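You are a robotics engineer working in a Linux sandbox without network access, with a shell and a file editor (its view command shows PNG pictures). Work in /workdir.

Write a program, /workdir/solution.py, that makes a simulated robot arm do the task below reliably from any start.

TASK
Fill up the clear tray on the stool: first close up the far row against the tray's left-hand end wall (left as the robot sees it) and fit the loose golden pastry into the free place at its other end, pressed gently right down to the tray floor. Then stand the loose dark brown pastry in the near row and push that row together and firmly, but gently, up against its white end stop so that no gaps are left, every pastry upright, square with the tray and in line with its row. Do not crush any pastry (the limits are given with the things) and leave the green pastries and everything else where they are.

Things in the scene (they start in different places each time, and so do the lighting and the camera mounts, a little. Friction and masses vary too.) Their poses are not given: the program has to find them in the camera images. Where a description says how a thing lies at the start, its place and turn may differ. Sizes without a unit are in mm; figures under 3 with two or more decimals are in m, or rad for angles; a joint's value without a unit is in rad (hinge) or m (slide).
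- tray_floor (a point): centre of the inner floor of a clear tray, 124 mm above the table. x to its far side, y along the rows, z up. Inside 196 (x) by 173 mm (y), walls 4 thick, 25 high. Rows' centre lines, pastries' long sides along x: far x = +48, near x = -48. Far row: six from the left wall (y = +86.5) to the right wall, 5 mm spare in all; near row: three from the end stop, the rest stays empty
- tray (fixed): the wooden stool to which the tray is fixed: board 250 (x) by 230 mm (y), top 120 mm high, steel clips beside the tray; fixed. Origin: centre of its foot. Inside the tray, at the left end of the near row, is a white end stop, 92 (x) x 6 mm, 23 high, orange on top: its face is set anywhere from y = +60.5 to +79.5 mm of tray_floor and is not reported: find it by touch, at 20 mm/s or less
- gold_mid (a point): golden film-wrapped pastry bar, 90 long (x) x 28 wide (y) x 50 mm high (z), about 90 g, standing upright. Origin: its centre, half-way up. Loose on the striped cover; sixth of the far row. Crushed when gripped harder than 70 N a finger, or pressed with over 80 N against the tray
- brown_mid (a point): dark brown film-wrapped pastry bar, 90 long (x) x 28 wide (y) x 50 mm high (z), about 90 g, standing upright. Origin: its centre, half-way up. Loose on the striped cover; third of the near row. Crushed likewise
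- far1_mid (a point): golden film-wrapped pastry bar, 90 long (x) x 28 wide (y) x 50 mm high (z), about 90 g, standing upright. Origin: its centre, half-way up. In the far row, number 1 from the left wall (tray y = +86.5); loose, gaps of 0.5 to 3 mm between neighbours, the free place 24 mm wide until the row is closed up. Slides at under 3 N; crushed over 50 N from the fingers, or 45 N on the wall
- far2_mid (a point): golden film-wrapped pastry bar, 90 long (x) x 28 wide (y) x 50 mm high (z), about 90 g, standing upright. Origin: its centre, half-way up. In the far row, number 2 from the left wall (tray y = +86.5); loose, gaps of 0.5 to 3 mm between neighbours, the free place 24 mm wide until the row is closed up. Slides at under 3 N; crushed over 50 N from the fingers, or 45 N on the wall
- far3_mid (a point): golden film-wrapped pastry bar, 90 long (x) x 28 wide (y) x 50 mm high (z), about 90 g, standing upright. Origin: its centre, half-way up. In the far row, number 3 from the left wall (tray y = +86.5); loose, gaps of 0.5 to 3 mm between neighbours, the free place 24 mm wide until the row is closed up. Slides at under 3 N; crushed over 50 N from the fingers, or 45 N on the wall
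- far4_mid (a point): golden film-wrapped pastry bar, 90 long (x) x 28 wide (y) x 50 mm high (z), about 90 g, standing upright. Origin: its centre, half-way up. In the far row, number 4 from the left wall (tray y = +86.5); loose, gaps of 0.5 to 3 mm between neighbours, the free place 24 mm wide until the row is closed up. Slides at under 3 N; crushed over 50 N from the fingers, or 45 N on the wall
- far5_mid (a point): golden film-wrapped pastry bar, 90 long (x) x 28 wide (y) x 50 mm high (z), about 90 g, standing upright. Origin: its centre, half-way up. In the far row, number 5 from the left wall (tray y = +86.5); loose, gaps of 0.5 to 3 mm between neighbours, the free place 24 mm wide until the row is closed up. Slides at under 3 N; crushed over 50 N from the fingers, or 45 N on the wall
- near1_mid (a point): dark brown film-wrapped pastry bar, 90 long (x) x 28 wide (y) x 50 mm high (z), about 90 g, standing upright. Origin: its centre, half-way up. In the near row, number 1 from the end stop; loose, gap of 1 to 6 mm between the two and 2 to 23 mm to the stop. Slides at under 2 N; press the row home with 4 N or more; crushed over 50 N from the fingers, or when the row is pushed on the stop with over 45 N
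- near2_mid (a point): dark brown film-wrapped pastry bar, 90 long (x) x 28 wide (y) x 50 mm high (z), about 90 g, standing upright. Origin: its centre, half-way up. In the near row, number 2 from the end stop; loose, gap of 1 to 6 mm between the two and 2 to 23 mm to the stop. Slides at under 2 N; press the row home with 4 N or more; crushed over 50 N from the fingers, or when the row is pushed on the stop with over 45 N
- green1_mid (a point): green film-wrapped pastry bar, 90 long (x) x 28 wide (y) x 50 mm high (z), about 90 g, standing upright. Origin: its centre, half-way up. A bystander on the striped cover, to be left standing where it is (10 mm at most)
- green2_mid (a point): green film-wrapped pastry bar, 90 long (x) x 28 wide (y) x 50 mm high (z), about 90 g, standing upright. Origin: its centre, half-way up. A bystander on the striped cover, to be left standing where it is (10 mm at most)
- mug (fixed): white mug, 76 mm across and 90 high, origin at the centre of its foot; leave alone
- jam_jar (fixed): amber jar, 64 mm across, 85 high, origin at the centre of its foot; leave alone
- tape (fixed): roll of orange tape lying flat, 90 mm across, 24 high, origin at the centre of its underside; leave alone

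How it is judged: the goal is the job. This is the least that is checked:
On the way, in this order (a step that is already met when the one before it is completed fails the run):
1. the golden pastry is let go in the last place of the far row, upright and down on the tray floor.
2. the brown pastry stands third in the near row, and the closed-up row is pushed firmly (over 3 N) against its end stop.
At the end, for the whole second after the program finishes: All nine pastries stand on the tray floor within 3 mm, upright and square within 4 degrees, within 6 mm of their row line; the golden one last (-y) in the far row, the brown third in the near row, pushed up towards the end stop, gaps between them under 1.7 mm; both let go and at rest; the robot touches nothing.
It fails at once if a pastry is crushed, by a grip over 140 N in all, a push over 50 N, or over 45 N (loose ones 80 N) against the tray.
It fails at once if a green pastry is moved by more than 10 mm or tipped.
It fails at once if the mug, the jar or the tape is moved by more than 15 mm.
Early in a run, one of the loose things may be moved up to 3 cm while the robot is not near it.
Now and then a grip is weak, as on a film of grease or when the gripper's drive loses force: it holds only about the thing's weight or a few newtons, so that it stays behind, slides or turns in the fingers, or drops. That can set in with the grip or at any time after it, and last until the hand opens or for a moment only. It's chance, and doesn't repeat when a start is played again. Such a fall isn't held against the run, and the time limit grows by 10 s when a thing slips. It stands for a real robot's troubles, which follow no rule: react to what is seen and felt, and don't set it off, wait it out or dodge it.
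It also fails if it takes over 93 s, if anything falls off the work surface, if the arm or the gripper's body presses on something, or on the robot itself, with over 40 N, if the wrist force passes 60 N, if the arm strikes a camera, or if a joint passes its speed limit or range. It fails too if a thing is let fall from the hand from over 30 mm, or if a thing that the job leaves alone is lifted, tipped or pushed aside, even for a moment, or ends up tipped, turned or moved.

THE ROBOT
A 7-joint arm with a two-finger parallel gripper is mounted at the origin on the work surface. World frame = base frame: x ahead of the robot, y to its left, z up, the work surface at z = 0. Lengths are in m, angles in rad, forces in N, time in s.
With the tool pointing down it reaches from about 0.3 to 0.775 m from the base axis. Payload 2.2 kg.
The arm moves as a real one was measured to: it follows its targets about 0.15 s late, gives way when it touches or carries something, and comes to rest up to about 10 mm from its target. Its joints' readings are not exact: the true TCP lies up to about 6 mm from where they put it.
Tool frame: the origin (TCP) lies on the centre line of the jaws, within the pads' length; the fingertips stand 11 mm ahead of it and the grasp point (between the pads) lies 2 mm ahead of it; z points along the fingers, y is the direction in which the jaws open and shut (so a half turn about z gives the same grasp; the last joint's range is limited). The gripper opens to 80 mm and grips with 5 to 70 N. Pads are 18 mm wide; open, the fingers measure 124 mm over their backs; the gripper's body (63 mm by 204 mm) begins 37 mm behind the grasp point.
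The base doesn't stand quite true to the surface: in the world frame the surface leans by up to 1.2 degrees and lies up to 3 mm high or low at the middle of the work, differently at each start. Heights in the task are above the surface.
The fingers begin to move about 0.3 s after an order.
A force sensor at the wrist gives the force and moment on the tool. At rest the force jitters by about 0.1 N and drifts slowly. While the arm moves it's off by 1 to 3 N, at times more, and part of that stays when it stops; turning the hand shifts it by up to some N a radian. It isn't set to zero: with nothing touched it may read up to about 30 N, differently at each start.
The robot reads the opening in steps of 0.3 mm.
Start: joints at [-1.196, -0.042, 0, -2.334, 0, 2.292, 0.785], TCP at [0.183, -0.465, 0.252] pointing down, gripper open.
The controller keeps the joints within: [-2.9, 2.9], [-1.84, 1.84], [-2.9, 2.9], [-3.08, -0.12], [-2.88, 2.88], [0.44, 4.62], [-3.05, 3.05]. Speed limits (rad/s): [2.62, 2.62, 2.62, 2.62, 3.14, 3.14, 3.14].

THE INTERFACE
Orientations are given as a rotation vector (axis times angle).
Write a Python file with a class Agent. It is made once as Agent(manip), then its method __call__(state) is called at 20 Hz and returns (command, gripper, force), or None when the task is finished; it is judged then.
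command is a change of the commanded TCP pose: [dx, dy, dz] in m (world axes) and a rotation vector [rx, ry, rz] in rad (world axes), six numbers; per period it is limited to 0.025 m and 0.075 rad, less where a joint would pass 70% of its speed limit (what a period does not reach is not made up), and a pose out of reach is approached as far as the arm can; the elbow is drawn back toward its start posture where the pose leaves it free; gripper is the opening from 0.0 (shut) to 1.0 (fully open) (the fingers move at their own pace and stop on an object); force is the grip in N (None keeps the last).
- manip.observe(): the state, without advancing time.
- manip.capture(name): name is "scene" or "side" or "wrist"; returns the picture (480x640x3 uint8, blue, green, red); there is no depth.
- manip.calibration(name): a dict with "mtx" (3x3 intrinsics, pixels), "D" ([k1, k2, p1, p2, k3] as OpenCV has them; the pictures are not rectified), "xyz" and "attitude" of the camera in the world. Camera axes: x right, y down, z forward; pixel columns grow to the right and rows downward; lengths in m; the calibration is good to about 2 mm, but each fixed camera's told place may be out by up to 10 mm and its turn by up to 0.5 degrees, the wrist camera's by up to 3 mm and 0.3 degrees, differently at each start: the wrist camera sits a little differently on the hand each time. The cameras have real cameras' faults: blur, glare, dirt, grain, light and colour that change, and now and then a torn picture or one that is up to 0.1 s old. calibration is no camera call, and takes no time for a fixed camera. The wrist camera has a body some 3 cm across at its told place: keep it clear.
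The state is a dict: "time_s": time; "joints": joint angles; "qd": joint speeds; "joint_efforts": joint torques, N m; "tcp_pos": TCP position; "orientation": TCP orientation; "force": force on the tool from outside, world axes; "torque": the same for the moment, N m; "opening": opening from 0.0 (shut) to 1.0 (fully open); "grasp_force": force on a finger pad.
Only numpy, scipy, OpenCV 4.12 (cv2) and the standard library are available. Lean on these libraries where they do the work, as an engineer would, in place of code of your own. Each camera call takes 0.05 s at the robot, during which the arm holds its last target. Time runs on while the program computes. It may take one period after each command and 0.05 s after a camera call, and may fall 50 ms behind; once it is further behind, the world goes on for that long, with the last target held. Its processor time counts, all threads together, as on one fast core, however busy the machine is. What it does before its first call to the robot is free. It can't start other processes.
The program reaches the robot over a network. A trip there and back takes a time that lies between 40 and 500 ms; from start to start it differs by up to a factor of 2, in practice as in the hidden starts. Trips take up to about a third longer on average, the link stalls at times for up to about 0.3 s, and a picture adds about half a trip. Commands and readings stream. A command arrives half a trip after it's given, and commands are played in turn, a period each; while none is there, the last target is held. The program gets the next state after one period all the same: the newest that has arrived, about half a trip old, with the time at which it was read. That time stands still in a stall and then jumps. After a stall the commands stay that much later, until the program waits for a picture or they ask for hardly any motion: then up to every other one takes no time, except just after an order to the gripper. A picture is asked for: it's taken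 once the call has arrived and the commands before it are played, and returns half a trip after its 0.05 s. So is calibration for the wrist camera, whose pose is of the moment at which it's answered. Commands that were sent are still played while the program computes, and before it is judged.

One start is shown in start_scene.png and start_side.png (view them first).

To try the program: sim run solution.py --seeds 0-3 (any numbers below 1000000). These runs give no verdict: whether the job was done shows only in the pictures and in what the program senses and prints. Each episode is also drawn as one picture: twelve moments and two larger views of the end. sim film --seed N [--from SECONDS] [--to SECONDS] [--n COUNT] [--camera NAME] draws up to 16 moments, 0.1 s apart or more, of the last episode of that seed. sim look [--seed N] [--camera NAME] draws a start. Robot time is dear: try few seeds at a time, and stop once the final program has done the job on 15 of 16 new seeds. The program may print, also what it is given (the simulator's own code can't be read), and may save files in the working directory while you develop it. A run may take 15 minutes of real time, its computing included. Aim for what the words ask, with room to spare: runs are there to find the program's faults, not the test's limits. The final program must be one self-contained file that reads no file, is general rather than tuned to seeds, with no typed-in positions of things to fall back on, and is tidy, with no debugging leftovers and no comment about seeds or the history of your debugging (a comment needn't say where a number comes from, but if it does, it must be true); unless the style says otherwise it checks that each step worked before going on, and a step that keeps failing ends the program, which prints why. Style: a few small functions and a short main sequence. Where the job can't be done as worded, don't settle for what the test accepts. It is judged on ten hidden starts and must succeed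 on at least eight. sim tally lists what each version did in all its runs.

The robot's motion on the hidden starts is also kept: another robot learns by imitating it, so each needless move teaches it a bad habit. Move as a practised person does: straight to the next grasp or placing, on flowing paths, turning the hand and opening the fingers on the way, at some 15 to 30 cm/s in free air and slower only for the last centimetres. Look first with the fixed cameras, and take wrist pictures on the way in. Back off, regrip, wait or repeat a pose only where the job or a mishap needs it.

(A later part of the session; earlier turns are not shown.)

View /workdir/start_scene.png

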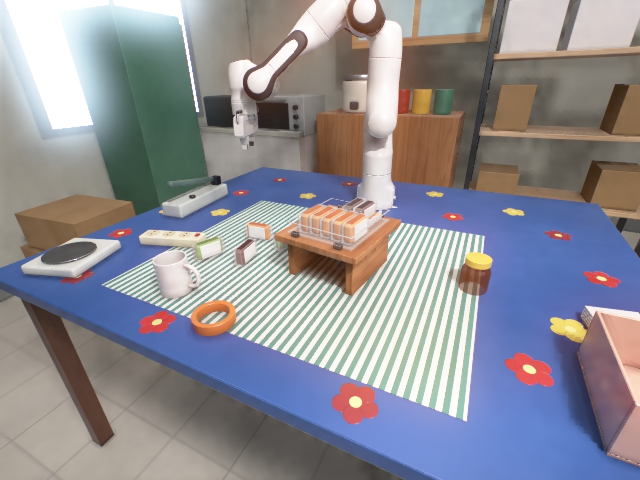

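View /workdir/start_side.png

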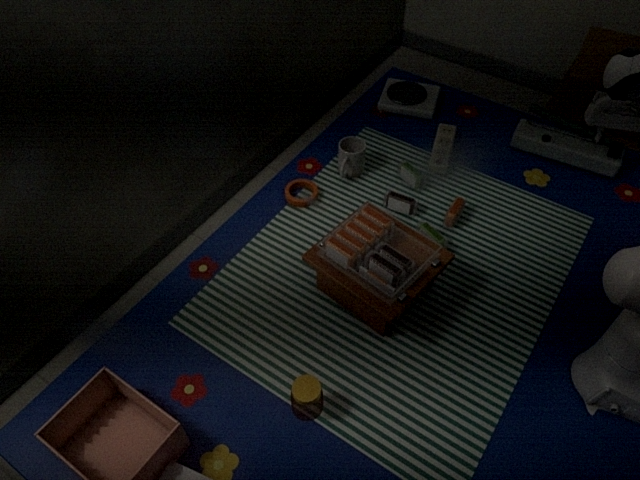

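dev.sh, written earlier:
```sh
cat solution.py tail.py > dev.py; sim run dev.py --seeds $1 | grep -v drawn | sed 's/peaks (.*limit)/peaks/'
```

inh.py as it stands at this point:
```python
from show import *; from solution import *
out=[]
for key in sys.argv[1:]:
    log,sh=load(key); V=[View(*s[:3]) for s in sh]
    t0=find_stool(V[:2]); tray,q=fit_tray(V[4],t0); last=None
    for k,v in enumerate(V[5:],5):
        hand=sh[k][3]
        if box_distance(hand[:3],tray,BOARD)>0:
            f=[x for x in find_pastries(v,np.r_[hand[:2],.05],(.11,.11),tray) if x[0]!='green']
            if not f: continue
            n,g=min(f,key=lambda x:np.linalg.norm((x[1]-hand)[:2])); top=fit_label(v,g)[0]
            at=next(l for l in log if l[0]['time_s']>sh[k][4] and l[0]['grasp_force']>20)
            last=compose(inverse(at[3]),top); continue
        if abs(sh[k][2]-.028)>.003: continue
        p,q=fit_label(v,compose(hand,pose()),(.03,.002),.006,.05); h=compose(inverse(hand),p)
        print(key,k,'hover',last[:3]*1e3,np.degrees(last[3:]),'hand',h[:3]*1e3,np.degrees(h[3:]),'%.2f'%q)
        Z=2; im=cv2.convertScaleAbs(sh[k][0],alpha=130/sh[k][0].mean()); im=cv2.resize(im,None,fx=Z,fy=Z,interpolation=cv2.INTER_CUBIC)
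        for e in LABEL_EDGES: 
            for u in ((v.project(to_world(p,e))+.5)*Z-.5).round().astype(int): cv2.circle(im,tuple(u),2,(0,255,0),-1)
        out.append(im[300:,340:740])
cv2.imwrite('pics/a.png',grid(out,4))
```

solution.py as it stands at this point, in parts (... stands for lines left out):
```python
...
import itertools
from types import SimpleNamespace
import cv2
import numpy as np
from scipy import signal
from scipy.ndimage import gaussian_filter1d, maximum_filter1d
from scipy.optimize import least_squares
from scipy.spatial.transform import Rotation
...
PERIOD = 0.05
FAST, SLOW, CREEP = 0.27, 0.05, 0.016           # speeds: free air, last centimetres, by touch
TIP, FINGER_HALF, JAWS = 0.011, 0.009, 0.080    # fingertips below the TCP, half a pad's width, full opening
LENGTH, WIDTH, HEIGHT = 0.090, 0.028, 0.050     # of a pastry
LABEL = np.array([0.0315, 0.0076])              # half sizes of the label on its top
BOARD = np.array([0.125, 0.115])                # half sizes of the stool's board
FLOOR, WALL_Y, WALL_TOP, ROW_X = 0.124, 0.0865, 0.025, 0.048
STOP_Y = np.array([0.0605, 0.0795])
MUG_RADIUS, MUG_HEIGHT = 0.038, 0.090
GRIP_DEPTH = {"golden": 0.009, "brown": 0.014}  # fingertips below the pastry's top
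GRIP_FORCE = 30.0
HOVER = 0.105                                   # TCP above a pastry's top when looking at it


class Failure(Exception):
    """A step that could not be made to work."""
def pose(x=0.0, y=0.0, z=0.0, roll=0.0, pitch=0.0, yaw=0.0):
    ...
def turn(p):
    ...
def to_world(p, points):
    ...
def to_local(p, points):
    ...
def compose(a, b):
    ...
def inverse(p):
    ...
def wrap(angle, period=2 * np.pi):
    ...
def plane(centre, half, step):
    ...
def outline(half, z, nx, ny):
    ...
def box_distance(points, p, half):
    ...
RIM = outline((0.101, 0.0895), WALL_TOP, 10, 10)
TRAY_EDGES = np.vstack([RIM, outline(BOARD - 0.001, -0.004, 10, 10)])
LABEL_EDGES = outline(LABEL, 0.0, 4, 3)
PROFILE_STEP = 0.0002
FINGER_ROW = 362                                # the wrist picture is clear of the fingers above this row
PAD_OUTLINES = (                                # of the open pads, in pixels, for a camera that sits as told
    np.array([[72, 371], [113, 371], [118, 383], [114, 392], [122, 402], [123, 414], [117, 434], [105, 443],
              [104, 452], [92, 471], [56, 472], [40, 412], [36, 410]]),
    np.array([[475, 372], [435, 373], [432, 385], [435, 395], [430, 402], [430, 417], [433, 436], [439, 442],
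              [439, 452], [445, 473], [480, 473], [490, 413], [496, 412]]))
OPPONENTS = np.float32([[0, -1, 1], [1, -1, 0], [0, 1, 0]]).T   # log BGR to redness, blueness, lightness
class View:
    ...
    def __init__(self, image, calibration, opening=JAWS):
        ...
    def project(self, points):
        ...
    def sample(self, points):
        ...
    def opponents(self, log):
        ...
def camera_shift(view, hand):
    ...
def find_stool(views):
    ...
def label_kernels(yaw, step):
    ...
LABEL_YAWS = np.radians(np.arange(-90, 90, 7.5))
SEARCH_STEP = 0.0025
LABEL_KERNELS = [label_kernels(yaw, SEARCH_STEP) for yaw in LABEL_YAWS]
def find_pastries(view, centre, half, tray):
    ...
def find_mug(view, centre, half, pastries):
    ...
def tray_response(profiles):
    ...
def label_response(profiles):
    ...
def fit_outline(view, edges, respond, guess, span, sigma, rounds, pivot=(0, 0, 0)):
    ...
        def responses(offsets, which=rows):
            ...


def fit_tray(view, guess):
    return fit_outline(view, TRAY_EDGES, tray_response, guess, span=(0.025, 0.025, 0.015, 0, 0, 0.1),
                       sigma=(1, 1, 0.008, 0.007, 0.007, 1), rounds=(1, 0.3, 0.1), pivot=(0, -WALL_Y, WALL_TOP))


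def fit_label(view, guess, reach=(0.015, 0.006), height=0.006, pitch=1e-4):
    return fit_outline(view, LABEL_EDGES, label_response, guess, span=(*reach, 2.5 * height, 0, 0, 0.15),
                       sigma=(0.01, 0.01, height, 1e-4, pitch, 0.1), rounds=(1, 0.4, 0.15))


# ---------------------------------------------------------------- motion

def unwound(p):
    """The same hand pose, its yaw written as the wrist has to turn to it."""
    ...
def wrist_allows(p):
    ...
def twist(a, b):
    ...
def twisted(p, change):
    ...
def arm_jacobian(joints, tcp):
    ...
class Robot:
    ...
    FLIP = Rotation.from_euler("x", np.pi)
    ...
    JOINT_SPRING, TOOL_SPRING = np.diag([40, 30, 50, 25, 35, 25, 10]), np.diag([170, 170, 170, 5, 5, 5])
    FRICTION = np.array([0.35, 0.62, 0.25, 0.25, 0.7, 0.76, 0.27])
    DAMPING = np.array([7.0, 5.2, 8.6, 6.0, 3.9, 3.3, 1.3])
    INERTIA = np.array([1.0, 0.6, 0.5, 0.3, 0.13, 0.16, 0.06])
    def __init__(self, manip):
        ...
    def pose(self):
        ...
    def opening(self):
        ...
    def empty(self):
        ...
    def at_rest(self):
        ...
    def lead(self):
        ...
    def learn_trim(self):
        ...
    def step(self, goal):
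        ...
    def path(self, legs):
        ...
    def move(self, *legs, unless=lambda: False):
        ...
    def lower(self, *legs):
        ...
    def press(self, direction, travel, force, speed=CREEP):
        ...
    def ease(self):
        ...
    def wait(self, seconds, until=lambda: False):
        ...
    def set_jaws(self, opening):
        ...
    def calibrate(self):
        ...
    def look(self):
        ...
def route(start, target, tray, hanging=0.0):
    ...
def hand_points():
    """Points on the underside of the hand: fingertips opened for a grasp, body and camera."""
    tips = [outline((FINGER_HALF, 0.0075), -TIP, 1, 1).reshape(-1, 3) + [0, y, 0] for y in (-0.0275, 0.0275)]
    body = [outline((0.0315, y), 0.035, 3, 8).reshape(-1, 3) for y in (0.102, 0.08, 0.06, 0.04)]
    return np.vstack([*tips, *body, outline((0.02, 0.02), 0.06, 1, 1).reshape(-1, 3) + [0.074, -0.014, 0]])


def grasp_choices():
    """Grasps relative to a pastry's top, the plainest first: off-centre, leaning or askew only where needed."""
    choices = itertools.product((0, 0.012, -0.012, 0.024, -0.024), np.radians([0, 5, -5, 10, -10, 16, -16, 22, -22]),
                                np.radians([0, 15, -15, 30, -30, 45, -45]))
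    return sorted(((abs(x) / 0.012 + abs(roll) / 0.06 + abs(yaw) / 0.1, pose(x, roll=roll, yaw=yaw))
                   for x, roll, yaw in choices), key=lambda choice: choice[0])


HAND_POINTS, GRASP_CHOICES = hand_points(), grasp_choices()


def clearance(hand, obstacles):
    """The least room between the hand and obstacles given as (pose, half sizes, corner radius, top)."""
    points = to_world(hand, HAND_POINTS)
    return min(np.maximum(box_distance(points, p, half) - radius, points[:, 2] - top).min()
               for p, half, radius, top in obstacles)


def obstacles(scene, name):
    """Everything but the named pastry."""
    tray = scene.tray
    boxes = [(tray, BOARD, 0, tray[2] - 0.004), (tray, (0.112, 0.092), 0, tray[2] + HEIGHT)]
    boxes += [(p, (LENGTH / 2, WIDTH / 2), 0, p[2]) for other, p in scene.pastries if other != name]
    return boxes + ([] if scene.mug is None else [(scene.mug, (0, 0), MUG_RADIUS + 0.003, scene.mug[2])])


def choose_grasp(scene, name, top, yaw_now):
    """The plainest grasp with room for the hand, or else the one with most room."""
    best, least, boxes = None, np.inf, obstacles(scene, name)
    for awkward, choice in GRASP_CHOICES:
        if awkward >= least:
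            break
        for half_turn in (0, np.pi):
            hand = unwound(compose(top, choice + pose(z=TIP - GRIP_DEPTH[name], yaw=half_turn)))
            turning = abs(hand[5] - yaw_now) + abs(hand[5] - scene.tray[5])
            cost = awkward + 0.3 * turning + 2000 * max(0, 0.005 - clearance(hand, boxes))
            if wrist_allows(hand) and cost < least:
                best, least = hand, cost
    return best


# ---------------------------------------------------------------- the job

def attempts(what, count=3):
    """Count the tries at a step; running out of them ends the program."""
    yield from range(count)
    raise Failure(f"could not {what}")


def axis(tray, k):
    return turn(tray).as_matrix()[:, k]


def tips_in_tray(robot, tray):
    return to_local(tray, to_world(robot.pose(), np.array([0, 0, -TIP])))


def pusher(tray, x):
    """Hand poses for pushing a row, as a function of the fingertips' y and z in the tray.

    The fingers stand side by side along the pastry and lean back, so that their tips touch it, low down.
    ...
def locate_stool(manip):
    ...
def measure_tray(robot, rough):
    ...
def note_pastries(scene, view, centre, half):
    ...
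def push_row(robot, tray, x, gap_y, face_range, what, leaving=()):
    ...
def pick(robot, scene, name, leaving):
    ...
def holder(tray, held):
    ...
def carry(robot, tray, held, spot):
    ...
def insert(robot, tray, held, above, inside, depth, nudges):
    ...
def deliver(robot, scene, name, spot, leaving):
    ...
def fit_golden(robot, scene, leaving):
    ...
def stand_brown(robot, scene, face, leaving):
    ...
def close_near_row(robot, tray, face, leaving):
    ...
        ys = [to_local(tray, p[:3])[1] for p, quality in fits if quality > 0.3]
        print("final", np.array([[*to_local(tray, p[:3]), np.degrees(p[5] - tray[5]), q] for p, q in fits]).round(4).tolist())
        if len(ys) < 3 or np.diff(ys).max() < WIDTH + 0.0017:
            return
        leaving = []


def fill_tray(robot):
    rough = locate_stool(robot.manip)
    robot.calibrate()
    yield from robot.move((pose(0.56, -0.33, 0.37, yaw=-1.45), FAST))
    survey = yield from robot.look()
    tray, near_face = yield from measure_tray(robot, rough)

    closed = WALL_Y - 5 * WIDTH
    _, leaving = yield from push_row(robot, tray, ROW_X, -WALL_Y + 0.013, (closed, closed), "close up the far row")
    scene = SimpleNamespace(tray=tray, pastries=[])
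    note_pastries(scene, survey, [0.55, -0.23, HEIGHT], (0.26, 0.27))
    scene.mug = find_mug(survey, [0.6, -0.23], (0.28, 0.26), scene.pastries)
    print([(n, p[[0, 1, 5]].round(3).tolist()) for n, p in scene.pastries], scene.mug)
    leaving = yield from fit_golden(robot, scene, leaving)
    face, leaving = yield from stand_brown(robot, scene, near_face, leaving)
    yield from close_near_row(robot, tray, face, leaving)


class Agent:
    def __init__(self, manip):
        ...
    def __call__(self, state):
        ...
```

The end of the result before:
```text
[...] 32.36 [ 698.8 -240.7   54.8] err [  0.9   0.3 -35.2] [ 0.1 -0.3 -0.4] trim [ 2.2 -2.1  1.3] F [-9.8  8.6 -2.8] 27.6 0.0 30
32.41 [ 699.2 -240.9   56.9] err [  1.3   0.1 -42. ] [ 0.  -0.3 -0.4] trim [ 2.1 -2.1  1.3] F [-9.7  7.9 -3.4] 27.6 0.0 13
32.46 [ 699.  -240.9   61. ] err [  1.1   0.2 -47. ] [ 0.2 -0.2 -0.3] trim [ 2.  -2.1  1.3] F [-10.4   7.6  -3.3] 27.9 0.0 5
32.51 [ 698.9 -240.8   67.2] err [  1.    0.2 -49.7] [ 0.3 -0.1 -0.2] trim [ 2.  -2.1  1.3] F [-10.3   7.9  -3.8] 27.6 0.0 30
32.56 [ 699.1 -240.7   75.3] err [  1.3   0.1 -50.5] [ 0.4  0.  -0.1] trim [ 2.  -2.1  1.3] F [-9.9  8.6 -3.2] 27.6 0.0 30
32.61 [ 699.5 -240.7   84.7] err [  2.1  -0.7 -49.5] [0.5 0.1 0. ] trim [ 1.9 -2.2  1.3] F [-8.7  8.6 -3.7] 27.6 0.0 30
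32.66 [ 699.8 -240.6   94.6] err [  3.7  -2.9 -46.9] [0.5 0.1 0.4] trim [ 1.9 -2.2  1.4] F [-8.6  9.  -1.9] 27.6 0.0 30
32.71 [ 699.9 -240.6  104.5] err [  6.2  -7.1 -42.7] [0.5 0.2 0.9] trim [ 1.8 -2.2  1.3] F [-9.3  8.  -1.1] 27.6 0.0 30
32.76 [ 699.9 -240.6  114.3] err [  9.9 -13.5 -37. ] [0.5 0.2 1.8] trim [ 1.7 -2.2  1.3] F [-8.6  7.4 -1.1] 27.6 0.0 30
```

```bash
cd /workdir && cat > ed.py <<'E'
s=open('solution.py').read()
def rep(a,b):
    global s
    assert s.count(a)==1,a
    s=s.replace(a,b)
rep('GRIP_DEPTH = {"golden": 0.009, "brown": 0.014}','GRIP_DEPTH = {"golden": 0.011, "brown": 0.017}')
rep('''def fit_label(view, guess, reach=(0.015, 0.006), height=0.006, pitch=1e-4):
    return fit_outline(view, LABEL_EDGES, label_response, guess, span=(*reach, 2.5 * height, 0, 0, 0.15),
                       sigma=(0.01, 0.01, height, 1e-4, pitch, 0.1), rounds=(1, 0.4, 0.15))
''','''def fit_label(view, guess, reach=(0.015, 0.006), height=0.006):
    return fit_outline(view, LABEL_EDGES, label_response, guess, span=(*reach, 2.5 * height, 0, 0, 0.15),
                       sigma=(0.01, 0.01, height, 1e-4, 1e-4, 0.1), rounds=(1, 0.4, 0.15))


def fit_held_label(view, guess):
    """Between the pads a pastry can only slide or tip along its length; the camera sees its front half."""
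    return fit_outline(view, LABEL_EDGES, label_response, guess, span=(0.02, 0.0006, 0.014, 0, 0, 0.02),
                       sigma=(0.01, 0.01, 0.006, 1e-4, 0.05, 0.1), rounds=(1, 0.4, 0.15),
                       pivot=(LABEL[0], to_local(guess, view.xyz)[1], 0))
''')
a=s.index('def grasp_choices'); b=s.index('# ---------------------------------------------------------------- the job')
s=s[:a]+'''def grasp_choices():
    """Places of the fingertips on a pastry's top, the plainest first: off-centre or leaning only where needed."""
    choices = itertools.product((0, 0.012, -0.012, 0.024, -0.024), (0, 0.09, 0.18, 0.3, 0.42, 0.52, 0.62), (1, -1))
    return sorted(((abs(x) / 0.012 + roll / 0.06, pose(x, z=-0.012 * roll, roll=side * roll))
                   for x, roll, side in choices if roll or side > 0), key=lambda choice: choice[0])


HAND_POINTS, GRASP_CHOICES = hand_points(), grasp_choices()
PASTRY_POINTS = outline((LENGTH / 2, WIDTH / 2), -0.03, 4, 1).reshape(-1, 3)


def clearance(p, obstacles, points=HAND_POINTS):
    """The least room between a body's points and obstacles given as (pose, half sizes, corner radius, top)."""
    points = to_world(p, points)
    return min(np.maximum(box_distance(points, box, half) - radius, points[:, 2] - top).min()
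               for box, half, radius, top in obstacles)


def obstacles(scene, name):
    """The table and everything on it but the named pastry."""
    tray = scene.tray
    boxes = [(tray, (2, 2), 0, 0.005), (tray, BOARD, 0, tray[2] - 0.004), (tray, (0.102, 0.092), 0, tray[2] + HEIGHT)]
    boxes += [(p, (LENGTH / 2, WIDTH / 2), 0, p[2]) for other, p in scene.pastries if other != name]
    return boxes + ([] if scene.mug is None else [(scene.mug, (0, 0), MUG_RADIUS + 0.003, scene.mug[2])])


def choose_grasp(scene, name, top, yaw_now):
    """The plainest grasp with room for the hand, or else the one with most room."""
    best, least, boxes = None, np.inf, obstacles(scene, name)
    for awkward, choice in GRASP_CHOICES:
        if awkward >= least:
            break
        tips = compose(top, choice - pose(z=GRIP_DEPTH[name]))
        for half_turn in (0, np.pi):
            hand = unwound(compose(tips, pose(z=TIP, yaw=half_turn)))
            turning = abs(hand[5] - yaw_now) + abs(hand[5] - scene.tray[5])
            cost = awkward + 0.3 * turning + 2000 * max(0, 0.005 - clearance(hand, boxes))
            if wrist_allows(hand) and cost < least:
                best, least = hand, cost
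    return best


def choose_shift(scene, name, top, hand):
    """The shortest clear way along the table that takes a pastry to where it can be gripped squarely."""
    boxes = obstacles(scene, name)

    def cost(shift):
        rooms = [clearance(top + k * shift, boxes, PASTRY_POINTS) - 0.012 for k in (0.5, 1)]
        rooms += [clearance(hand + k * shift, boxes) for k in (0.5, 1)]
        square = clearance(pose(*top[:3], yaw=hand[5]) + shift, boxes) - 0.012
        return np.linalg.norm(shift) - 20 * min(0, *rooms) - 5 * min(0, square)

    return min((pose(r * np.cos(a), r * np.sin(a)) for r in (0.02, 0.045, 0.07) for a in np.arange(12) * np.pi / 6), key=cost)


'''+s[b:]
a=s.index('def pick('); b=s.index('def fill_tray')
s=s[:a]+'''def set_aside(robot, scene, name, top):
    """Move a pastry that is gripped askew to where there is room to grip it squarely."""
    start, shift = robot.goal, choose_shift(scene, name, top, robot.goal)
    print("aside", shift)
    yield from robot.move((start + pose(z=0.006), SLOW), (start + shift + pose(z=0.006), 0.12), (start + shift, SLOW))
    scene.pastries = [(other, top + shift if other == name else p) for other, p in scene.pastries]


def pick(robot, scene, name, leaving):
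    """Go to a pastry, by the given legs first, and grip it squarely; return its pose in the hand."""
    for attempt in attempts(f"grip the {name} pastry", 5):
        top = dict(scene.pastries).get(name)
        if top is None:
            raise Failure(f"could not find the {name} pastry")
        start = leaving[-1][0] if leaving else robot.goal
        grasp = choose_grasp(scene, name, top, start[5])
        over = pose(*grasp[:2], top[2] + HOVER + 0.015 * attempt, yaw=grasp[5])
        robot.jaws = 0.04
        yield from robot.move(*leaving, *route(start, over, scene.tray))
        leaving = []
        view = yield from robot.look()
        if name not in note_pastries(scene, view, [*top[:2], HEIGHT], (0.11, 0.11)):
            continue
        top, quality = fit_label(view, dict(scene.pastries[::-1])[name])
        print("label", top.round(4), quality)
        if quality < 0.2:
            continue
        grasp = choose_grasp(scene, name, top, over[5])
        print("grasp", compose(inverse(top), grasp).round(3), clearance(grasp, obstacles(scene, name)))
        robot.jaws = 0.04 + 0.025 * abs(grasp[3])
        backed = [compose(grasp, pose(z=z)) for z in (0.06, 0.028)]
        down = yield from robot.lower((backed[0], 0.2), (backed[1], 0.15), (grasp, SLOW))
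        if down or robot.pose()[2] < grasp[2] + 0.003:
            yield from robot.set_jaws(0.0)
            held = compose(inverse(robot.pose()), top)
            print("held", down, held.round(4), robot.opening())
            if robot.opening() > WIDTH + 0.0005:
                yield from set_aside(robot, scene, name, top)
            elif not robot.empty():
                return pose(held[0], 0, held[2])
        yield from robot.set_jaws(0.04 + 0.025 * abs(grasp[3]))
        leaving = [(compose(robot.goal, pose(z=0.04)), 0.12)]


def holder(tray, held):
    """Hand poses as a function of where in the tray the middle of the held pastry's base is to be."""
    return lambda x, y, z: compose(compose(tray, pose(x, y, z + HEIGHT)), inverse(held))


def carry(robot, tray, held, spot):
    """Take the pastry to just above a spot in the tray; return how it now lies in the hand, None if it has dropped."""
    if not (yield from robot.move(*route(robot.goal, holder(tray, held)(*spot, 0.066), tray, HEIGHT - 0.005),
                                  unless=robot.empty)):
        return None
    view = yield from robot.look()
    if robot.empty():
        return None
    seen, quality = fit_held_label(view, compose(robot.pose(), held))
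    x, _, z, _, pitch, _ = seen = compose(inverse(robot.pose()), seen)
    print("in hand", (seen - held).round(4), quality, robot.opening())
    return pose(x, 0, z, pitch=pitch * (abs(pitch) > 0.05)) if quality > 0.3 else held


def insert(robot, tray, held, above, inside, depth, nudges):
    """Lower the pastry past its neighbours at one spot and past the wall at another, nudged aside if it lands on them."""
    at, above, inside, leaving = holder(tray, held), np.array(above), np.array(inside), []
    for _ in attempts("lower the pastry into its row"):
        down = yield from robot.lower(*leaving, (at(*above, 0.046), SLOW), (at(*inside, 0.033), 0.04), (at(*inside, depth), SLOW))
        base = to_local(tray, compose(robot.pose(), held)[:3]) - [0, 0, HEIGHT]
        print("inserted", down, base.round(4), tips_in_tray(robot, tray).round(4), robot.opening())
        if down or base[2] < max(depth + 0.004, WALL_TOP / 2):
            return
        nudge = nudges[0] if base[2] > (HEIGHT + WALL_TOP) / 2 else nudges[1]
        above, inside = above + nudge, inside + nudge
        leaving = [(at(*base[:2], 0.058), SLOW), (at(*above, 0.058), 0.02)]


def deliver(robot, scene, name, spot, leaving):
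    """Fetch a pastry to above its spot in the tray, again if it slips; return its pose in the hand."""
    for _ in attempts(f"bring the {name} pastry to the tray"):
        held = yield from pick(robot, scene, name, leaving)
        held = yield from carry(robot, scene.tray, held, spot)
        if held is not None:
            scene.pastries = [(other, p) for other, p in scene.pastries if other != name]
            return held
        print("DROPPED", robot.pose())
        robot.jaws = JAWS
        yield from robot.move((robot.goal * [1, 1, 0, 0, 0, 1] + pose(z=0.3), FAST))
        yield from robot.look()
        leaving = []


def fit_golden(robot, scene, leaving):
    """The fingers cannot follow the pastry into its place: it is let go just short of the floor and pressed down."""
    tray, y = scene.tray, WALL_Y - 5.5 * WIDTH
    above = (ROW_X - 0.001, y - 0.005)
    held = yield from deliver(robot, scene, "golden", above, leaving)
    yield from insert(robot, tray, held, above, (ROW_X - 0.001, y - 0.0015), held[2] + TIP + 0.005,
                      ((0, -0.002), (-0.002, 0.002)))
    felt = yield from robot.press(axis(tray, 1), 0.005, 2, 0.012)
    print("side", felt, tips_in_tray(robot, tray).round(4))
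    robot.ease()
    yield from robot.set_jaws(0.034)
    for attempt in attempts("press the golden pastry down to the tray floor"):
        yield from robot.set_jaws(0.0)
        if robot.empty():
            felt = yield from robot.press(-axis(tray, 2), tips_in_tray(robot, tray)[2] - HEIGHT + 0.006, 4 + 6 * attempt)
            yield from robot.wait(0.15)
            print("top", felt, tips_in_tray(robot, tray).round(4))
            if felt and abs(tips_in_tray(robot, tray)[2] - HEIGHT - 0.001) < 0.004:
                robot.ease()
                return [(robot.goal + pose(z=0.02), 0.12)]
            robot.ease()
        else:
            yield from robot.set_jaws(0.034)
            yield from robot.move((robot.goal + pose(z=0.024), 0.1))


def stand_brown(robot, scene, face, leaving):
    """Stand the brown pastry in the near row, a finger's thickness from its neighbour; return its free face's y."""
    tray, y = scene.tray, face - 0.022 - WIDTH / 2
    above = (-ROW_X - 0.004, y)
    held = yield from deliver(robot, scene, "brown", above, leaving)
    yield from insert(robot, tray, held, above, (-ROW_X, y), 0.004, ((-0.003, -0.002), (0.003, 0)))
    felt = yield from robot.press(-axis(tray, 2), 0.01, 2.5)
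    print("stood", felt, (to_local(tray, compose(robot.pose(), held)[:3]) - [0, 0, HEIGHT]).round(4))
    robot.ease()
    yield from robot.set_jaws(0.034)
    return y - WIDTH / 2, [(robot.goal + pose(z=0.032), 0.12)]


def close_near_row(robot, tray, face, leaving):
    """Push the near row against its stop, then see from above that it is closed up."""
    for _ in attempts("close the gaps in the near row", 2):
        face, leaving = yield from push_row(robot, tray, -ROW_X, max(face - FINGER_HALF - 0.005, -WALL_Y + 0.012),
                                            STOP_Y - 3 * WIDTH, "push the near row home", leaving)
        yield from robot.move(*leaving, (pusher(tray, -ROW_X)(face + 0.02, 0.13), FAST))
        view = yield from robot.look()
        fits = [fit_label(view, compose(tray, pose(-ROW_X, face + k * WIDTH, HEIGHT)), height=0.001) for k in (0.45, 1.45, 2.45)]
        ys = [to_local(tray, p[:3])[1] for p, quality in fits if quality > 0.3]
        print("final", np.array([[*to_local(tray, p[:3]), np.degrees(p[5] - tray[5]), q] for p, q in fits]).round(4).tolist())
        if len(ys) < 3 or np.diff(ys).max() < WIDTH + 0.0017:
            return
        leaving = []


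'''+s[b:]
open('solution.py','w').write(s)
E
python3 ed.py; sed -i 's/p,q=fit_label(v,compose(hand,pose()),(.03,.002),.006,.05)/p,q=fit_held_label(v,compose(hand,pose()))/' inh.py; python3 inh.py 0 1 15 21
cat >> tail.py <<'E'
_B=Agent
class Agent(_B):
    prev=0
    def __call__(s,st):
        if s.robot.jaws==0 and s.prev>25 and st['grasp_force']<25: print('DIP',st['grasp_force'],st['opening']*80)
        s.prev=st['grasp_force'] if s.robot.jaws==0 else 0
        return _B.__call__(s,st)
E
bash dev.sh 1,15,21,12
```

```text
0 6 hover [ 0.78 -1.23 -1.28] [ 0.12 -0.07  0.39] hand [-0.2   0.21 -0.82] [ 0.01 -0.49  0.47] 0.66
0 8 hover [ 0.16 -0.48  2.47] [-0.25  0.04  0.1 ] hand [-1.05  0.19  1.47] [-0.   -0.03  0.13] 0.76
1 6 hover [ 0.16 -0.08 -1.07] [ 0.08 -0.03  0.3 ] hand [-0.21  0.08 -6.21] [-0.   -0.3   0.58] 0.57
1 8 hover [-8.27 -0.48  8.69] [ 0.13 -0.02  0.09] hand [-16.47   1.16   0.13] [-0.    0.01 -0.83] 0.26
15 6 hover [-0.29 -0.35 -3.21] [ 0.01 -0.16  0.15] hand [ 0.96 -0.01 -3.55] [-0.   -0.81 -0.31] 0.59
21 6 hover [ 6.01 -0.91  7.06] [ -0.08   0.22 178.9 ] hand [3.28 0.45 8.75] [ 0.    0.36 -0.08] 0.66
21 8 hover [-0.66 -0.41  3.7 ] [-0.24  0.39  0.48] hand [ 1.05 -0.12 -0.88] [-0.    1.02 -0.12] 0.72
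seed 1: ran (44.08 s, 0.63 s of it while the program computed)
  peaks: {'wrist_N': 11.09, 'joint_speed': 0.47}
  printed:
    5.72 tray [ 0.512   0.2764  0.1265 -0.0011 -0.0026  0.1796] 0.4133 [-0.049   0.0129  0.0503] 0.402
    7.73 down True -0.0738 0.0127
    9.68 pushed True -0.05
    9.68 [('golden', [0.58, -0.3, 0.785]), ('green', [0.555, -0.222, 0.131]), ('green', [0.455, -0.155, -0.131]), ('brown', [0.498, -0.09, -0.785])] [ 0.735 -0.254  0.09   0.     0.     0.   ]
    13.46 label [ 0.574  -0.3113  0.0574 -0.      0.      0.8563] 0.4936
    13.46 grasp [ 0. -0. -0.  0.  0.  0.] 0.0346
    15.55 held True [-0.0001  0.0001  0.      0.0011 -0.001   0.0027] 0.0276
    18.89 in hand [-0.0009  0.0002 -0.0059  0.     -0.0079  0.0043] 0.5901 0.0276
    20.39 inserted True [ 0.0469 -0.07    0.0109] [ 0.0478 -0.07    0.0558] 0.0276
    21.24 side True [ 0.0482 -0.0654  0.0549]
    23.29 top True [ 0.0474 -0.0654  0.0514]
    25.94 label [ 0.4986 -0.0812  0.0533 -0.      0.     -0.7399] 0.4137
    25.94 grasp [ 0.     0.    -0.006 -0.     0.    -0.   ] 0.0234
    28.03 held True [-0.0007 -0.      0.0092  0.0022 -0.0007 -0.0053] 0.0276
    30.83 in hand [-0.0025  0.0001  0.     -0.     -0.0001  0.0007] 0.4249 0.0276
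    32.62 inserted True [-0.0482 -0.0373  0.0056] [-0.045  -0.0373  0.0354] 0.0276
    33.13 stood True [-0.0481 -0.0371  0.0008]
    36.73 down True -0.0653 0.0139
    40.93 pushed True -0.0034
    42.67 final [[-0.0446, 0.0079, 0.0508, -0.4897, 0.5801], [-0.0496, 0.0356, 0.0508, -0.2603, 0.5994], [-0.0462, 0.0644, 0.0505, 0.4878, 0.5548]]
    42.67 key 1.2298
seed 15: ran (47.88 s, 0.79 s of it while the program computed)
  peaks: {'wrist_N': 10.24, 'joint_speed': 0.62}
  printed:
    5.07 tray [ 0.5908  0.1301  0.1229 -0.0049 -0.0061 -0.1395] 0.4162 [-0.0511  0.0133  0.0486] 0.5499
    7.11 down True -0.0733 0.0134
    9.11 pushed True -0.0499
    9.11 [('golden', [0.435, -0.312, 0.393]), ('green', [0.615, -0.31, -0.131]), ('green', [0.643, -0.155, -0.131]), ('brown', [0.558, -0.045, -0.524])] [ 0.786 -0.2    0.09   0.     0.     0.   ]
    12.77 label [ 0.4339 -0.3066  0.0439 -0.      0.      0.3579] 0.4757
    12.77 grasp [ 0.  0.  0. -0.  0. -0.] 0.0279
    14.91 held True [-0.0001 -0.0004 -0.0008 -0.0003 -0.0025  0.0033] 0.0276
    17.82 in hand [ 0.0008  0.0001 -0.0014 -0.      0.0001 -0.0074] 0.6418 0.0276
    19.32 inserted True [ 0.047  -0.0701  0.015 ] [ 0.0463 -0.0702  0.0561] 0.0276
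    19.98 side True [ 0.046  -0.066   0.0546]
    21.82 top True [ 0.0463 -0.0659  0.0513]
    23.39 label [ 0.56   -0.0302  0.0469  0.     -0.     -0.5502] 0.6393
    23.39 grasp [ 0.012 -0.006 -0.015  0.62   0.     0.   ] -0.0044
    25.83 held True [-0.0125  0.0111  0.0091 -0.6205  0.0022 -0.001 ] 0.0413
    25.83 aside [-0.   -0.07  0.    0.    0.    0.  ]
    30.05 label [ 0.5578 -0.1073  0.0459  0.     -0.     -0.5852] 0.655
    30.05 grasp [ 0.    -0.    -0.006  0.     0.    -0.   ] 0.0202
    32.24 held True [ 0.0002  0.0003  0.0059  0.0039 -0.0001 -0.0032] 0.0276
    34.87 in hand [-0.0009 -0.      0.     -0.0001  0.0018 -0.0008] 0.4575 0.0276
    36.67 inserted True [-0.0483 -0.0368  0.0054] [-0.0477 -0.0368  0.0385] 0.0276
    37.27 stood True [-0.0479 -0.0367 -0.0001]
    40.87 down True -0.0646 0.0133
    44.77 pushed True -0.0087
    46.48 final [[-0.0453, 0.0022, 0.0505, 1.2403, 0.4927], [-0.0505, 0.0312, 0.0498, 0.2266, 0.4813], [-0.0494, 0.0595, 0.0506, -0.8136, 0.5]]
    46.48 key 1.2167
seed 21: ran (46.92 s, 0.92 s of it while the program computed)
  peaks: {'wrist_N': 12.45, 'joint_speed': 0.83}
  printed:
    5.46 tray [ 0.4918  0.2506  0.1276 -0.008  -0.0032 -0.1264] 0.4071 [-0.0483  0.0122  0.0496] 0.6602
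    7.47 down True -0.073 0.0121
    9.43 pushed True -0.05
    9.43 [('golden', [0.513, -0.168, 1.44]), ('green', [0.52, -0.268, -0.131]), ('green', [0.443, -0.1, 0.131]), ('brown', [0.81, -0.19, -1.571])] None
    12.38 label [ 0.5163 -0.16    0.0546  0.     -0.      1.4544] 0.4171
    12.38 grasp [ 0.     0.    -0.     0.     0.    -3.142] 0.0169
    14.42 held True [ 0.0002 -0.0001 -0.0002 -0.0015  0.0037 -3.1391] 0.0276
    17.43 in hand [-0.0024  0.0003  0.002   0.0001 -0.0142  0.0247] 0.6473 0.0276
    18.93 inserted True [ 0.0468 -0.07    0.0196] [ 0.0489 -0.07    0.0569] 0.0276
    19.53 side True [ 0.0485 -0.0654  0.0563]
    21.38 top True [ 0.0503 -0.0647  0.0515]
    25.00 label [ 0.6981 -0.242   0.0614 -0.      0.      0.8331] 0.7308
    25.00 grasp [-0.     0.    -0.006  0.     0.    -3.142] 0.0394
    28.56 label [ 0.6976 -0.2418  0.0607 -0.      0.      0.8349] 0.6975
    28.56 grasp [ 0.     0.    -0.006  0.     0.    -3.142] 0.0387
    33.52 label [ 0.7011 -0.2436  0.0599 -0.      0.      0.8456] 0.6767
    33.52 grasp [-0.     0.    -0.006  0.     0.    -3.142] 0.0379
    38.58 label [ 0.7049 -0.2438  0.0597 -0.      0.      0.8414] 0.6631
    38.58 grasp [-0.     0.    -0.006 -0.     0.    -3.142] 0.0377
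    43.48 label [ 0.7085 -0.2435  0.0592  0.      0.      0.8458] 0.6569
    43.48 grasp [-0.     0.    -0.006  0.     0.    -3.142] 0.0372
    45.58 Stopped: could not grip the brown pastry.
    45.58 key 1.2265
seed 12: ran (23.6 s, 0.49 s of it while the program computed)
  peaks: {'wrist_N': 10.41, 'joint_speed': 0.45}
  printed:
    5.03 tray [ 0.6001  0.107   0.1418 -0.0058  0.0003 -0.0905] 0.4611 [-0.041   0.0034  0.0499] 0.2923
    7.03 down True -0.0732 0.013
    9.08 pushed True -0.049
    9.08 [('golden', [0.483, -0.2, -0.524]), ('green', [0.62, -0.25, 0.393]), ('green', [0.438, -0.143, 0.131]), ('brown', [0.558, -0.1, 0.654])] [ 0.768 -0.176  0.09   0.     0.     0.   ]
    11.99 label [ 0.485  -0.1946  0.0527 -0.      0.     -0.5012] 0.4743
    11.99 grasp [ 0.  0. -0. -0.  0.  0.] 0.0137
    14.08 held True [ 0.0004 -0.0007 -0.0005  0.0017 -0.0015 -0.0079] 0.0276
    16.70 in hand [-0.0008  0.0002  0.0002 -0.0001  0.0035 -0.0075] 0.6099 0.0276
    18.20 inserted True [ 0.0473 -0.0704  0.0171] [ 0.0478 -0.0705  0.0564] 0.0276
    18.91 side False [ 0.0471 -0.065   0.0543]
    21.26 top False [ 0.0464 -0.0653  0.0413]
    21.75 top False [ 0.0468 -0.065   0.0405]
    22.25 top False [ 0.0471 -0.065   0.0407]
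    22.25 Stopped: could not press the golden pastry down to the tray floor.
    22.25 key 1.2170
4 run
```

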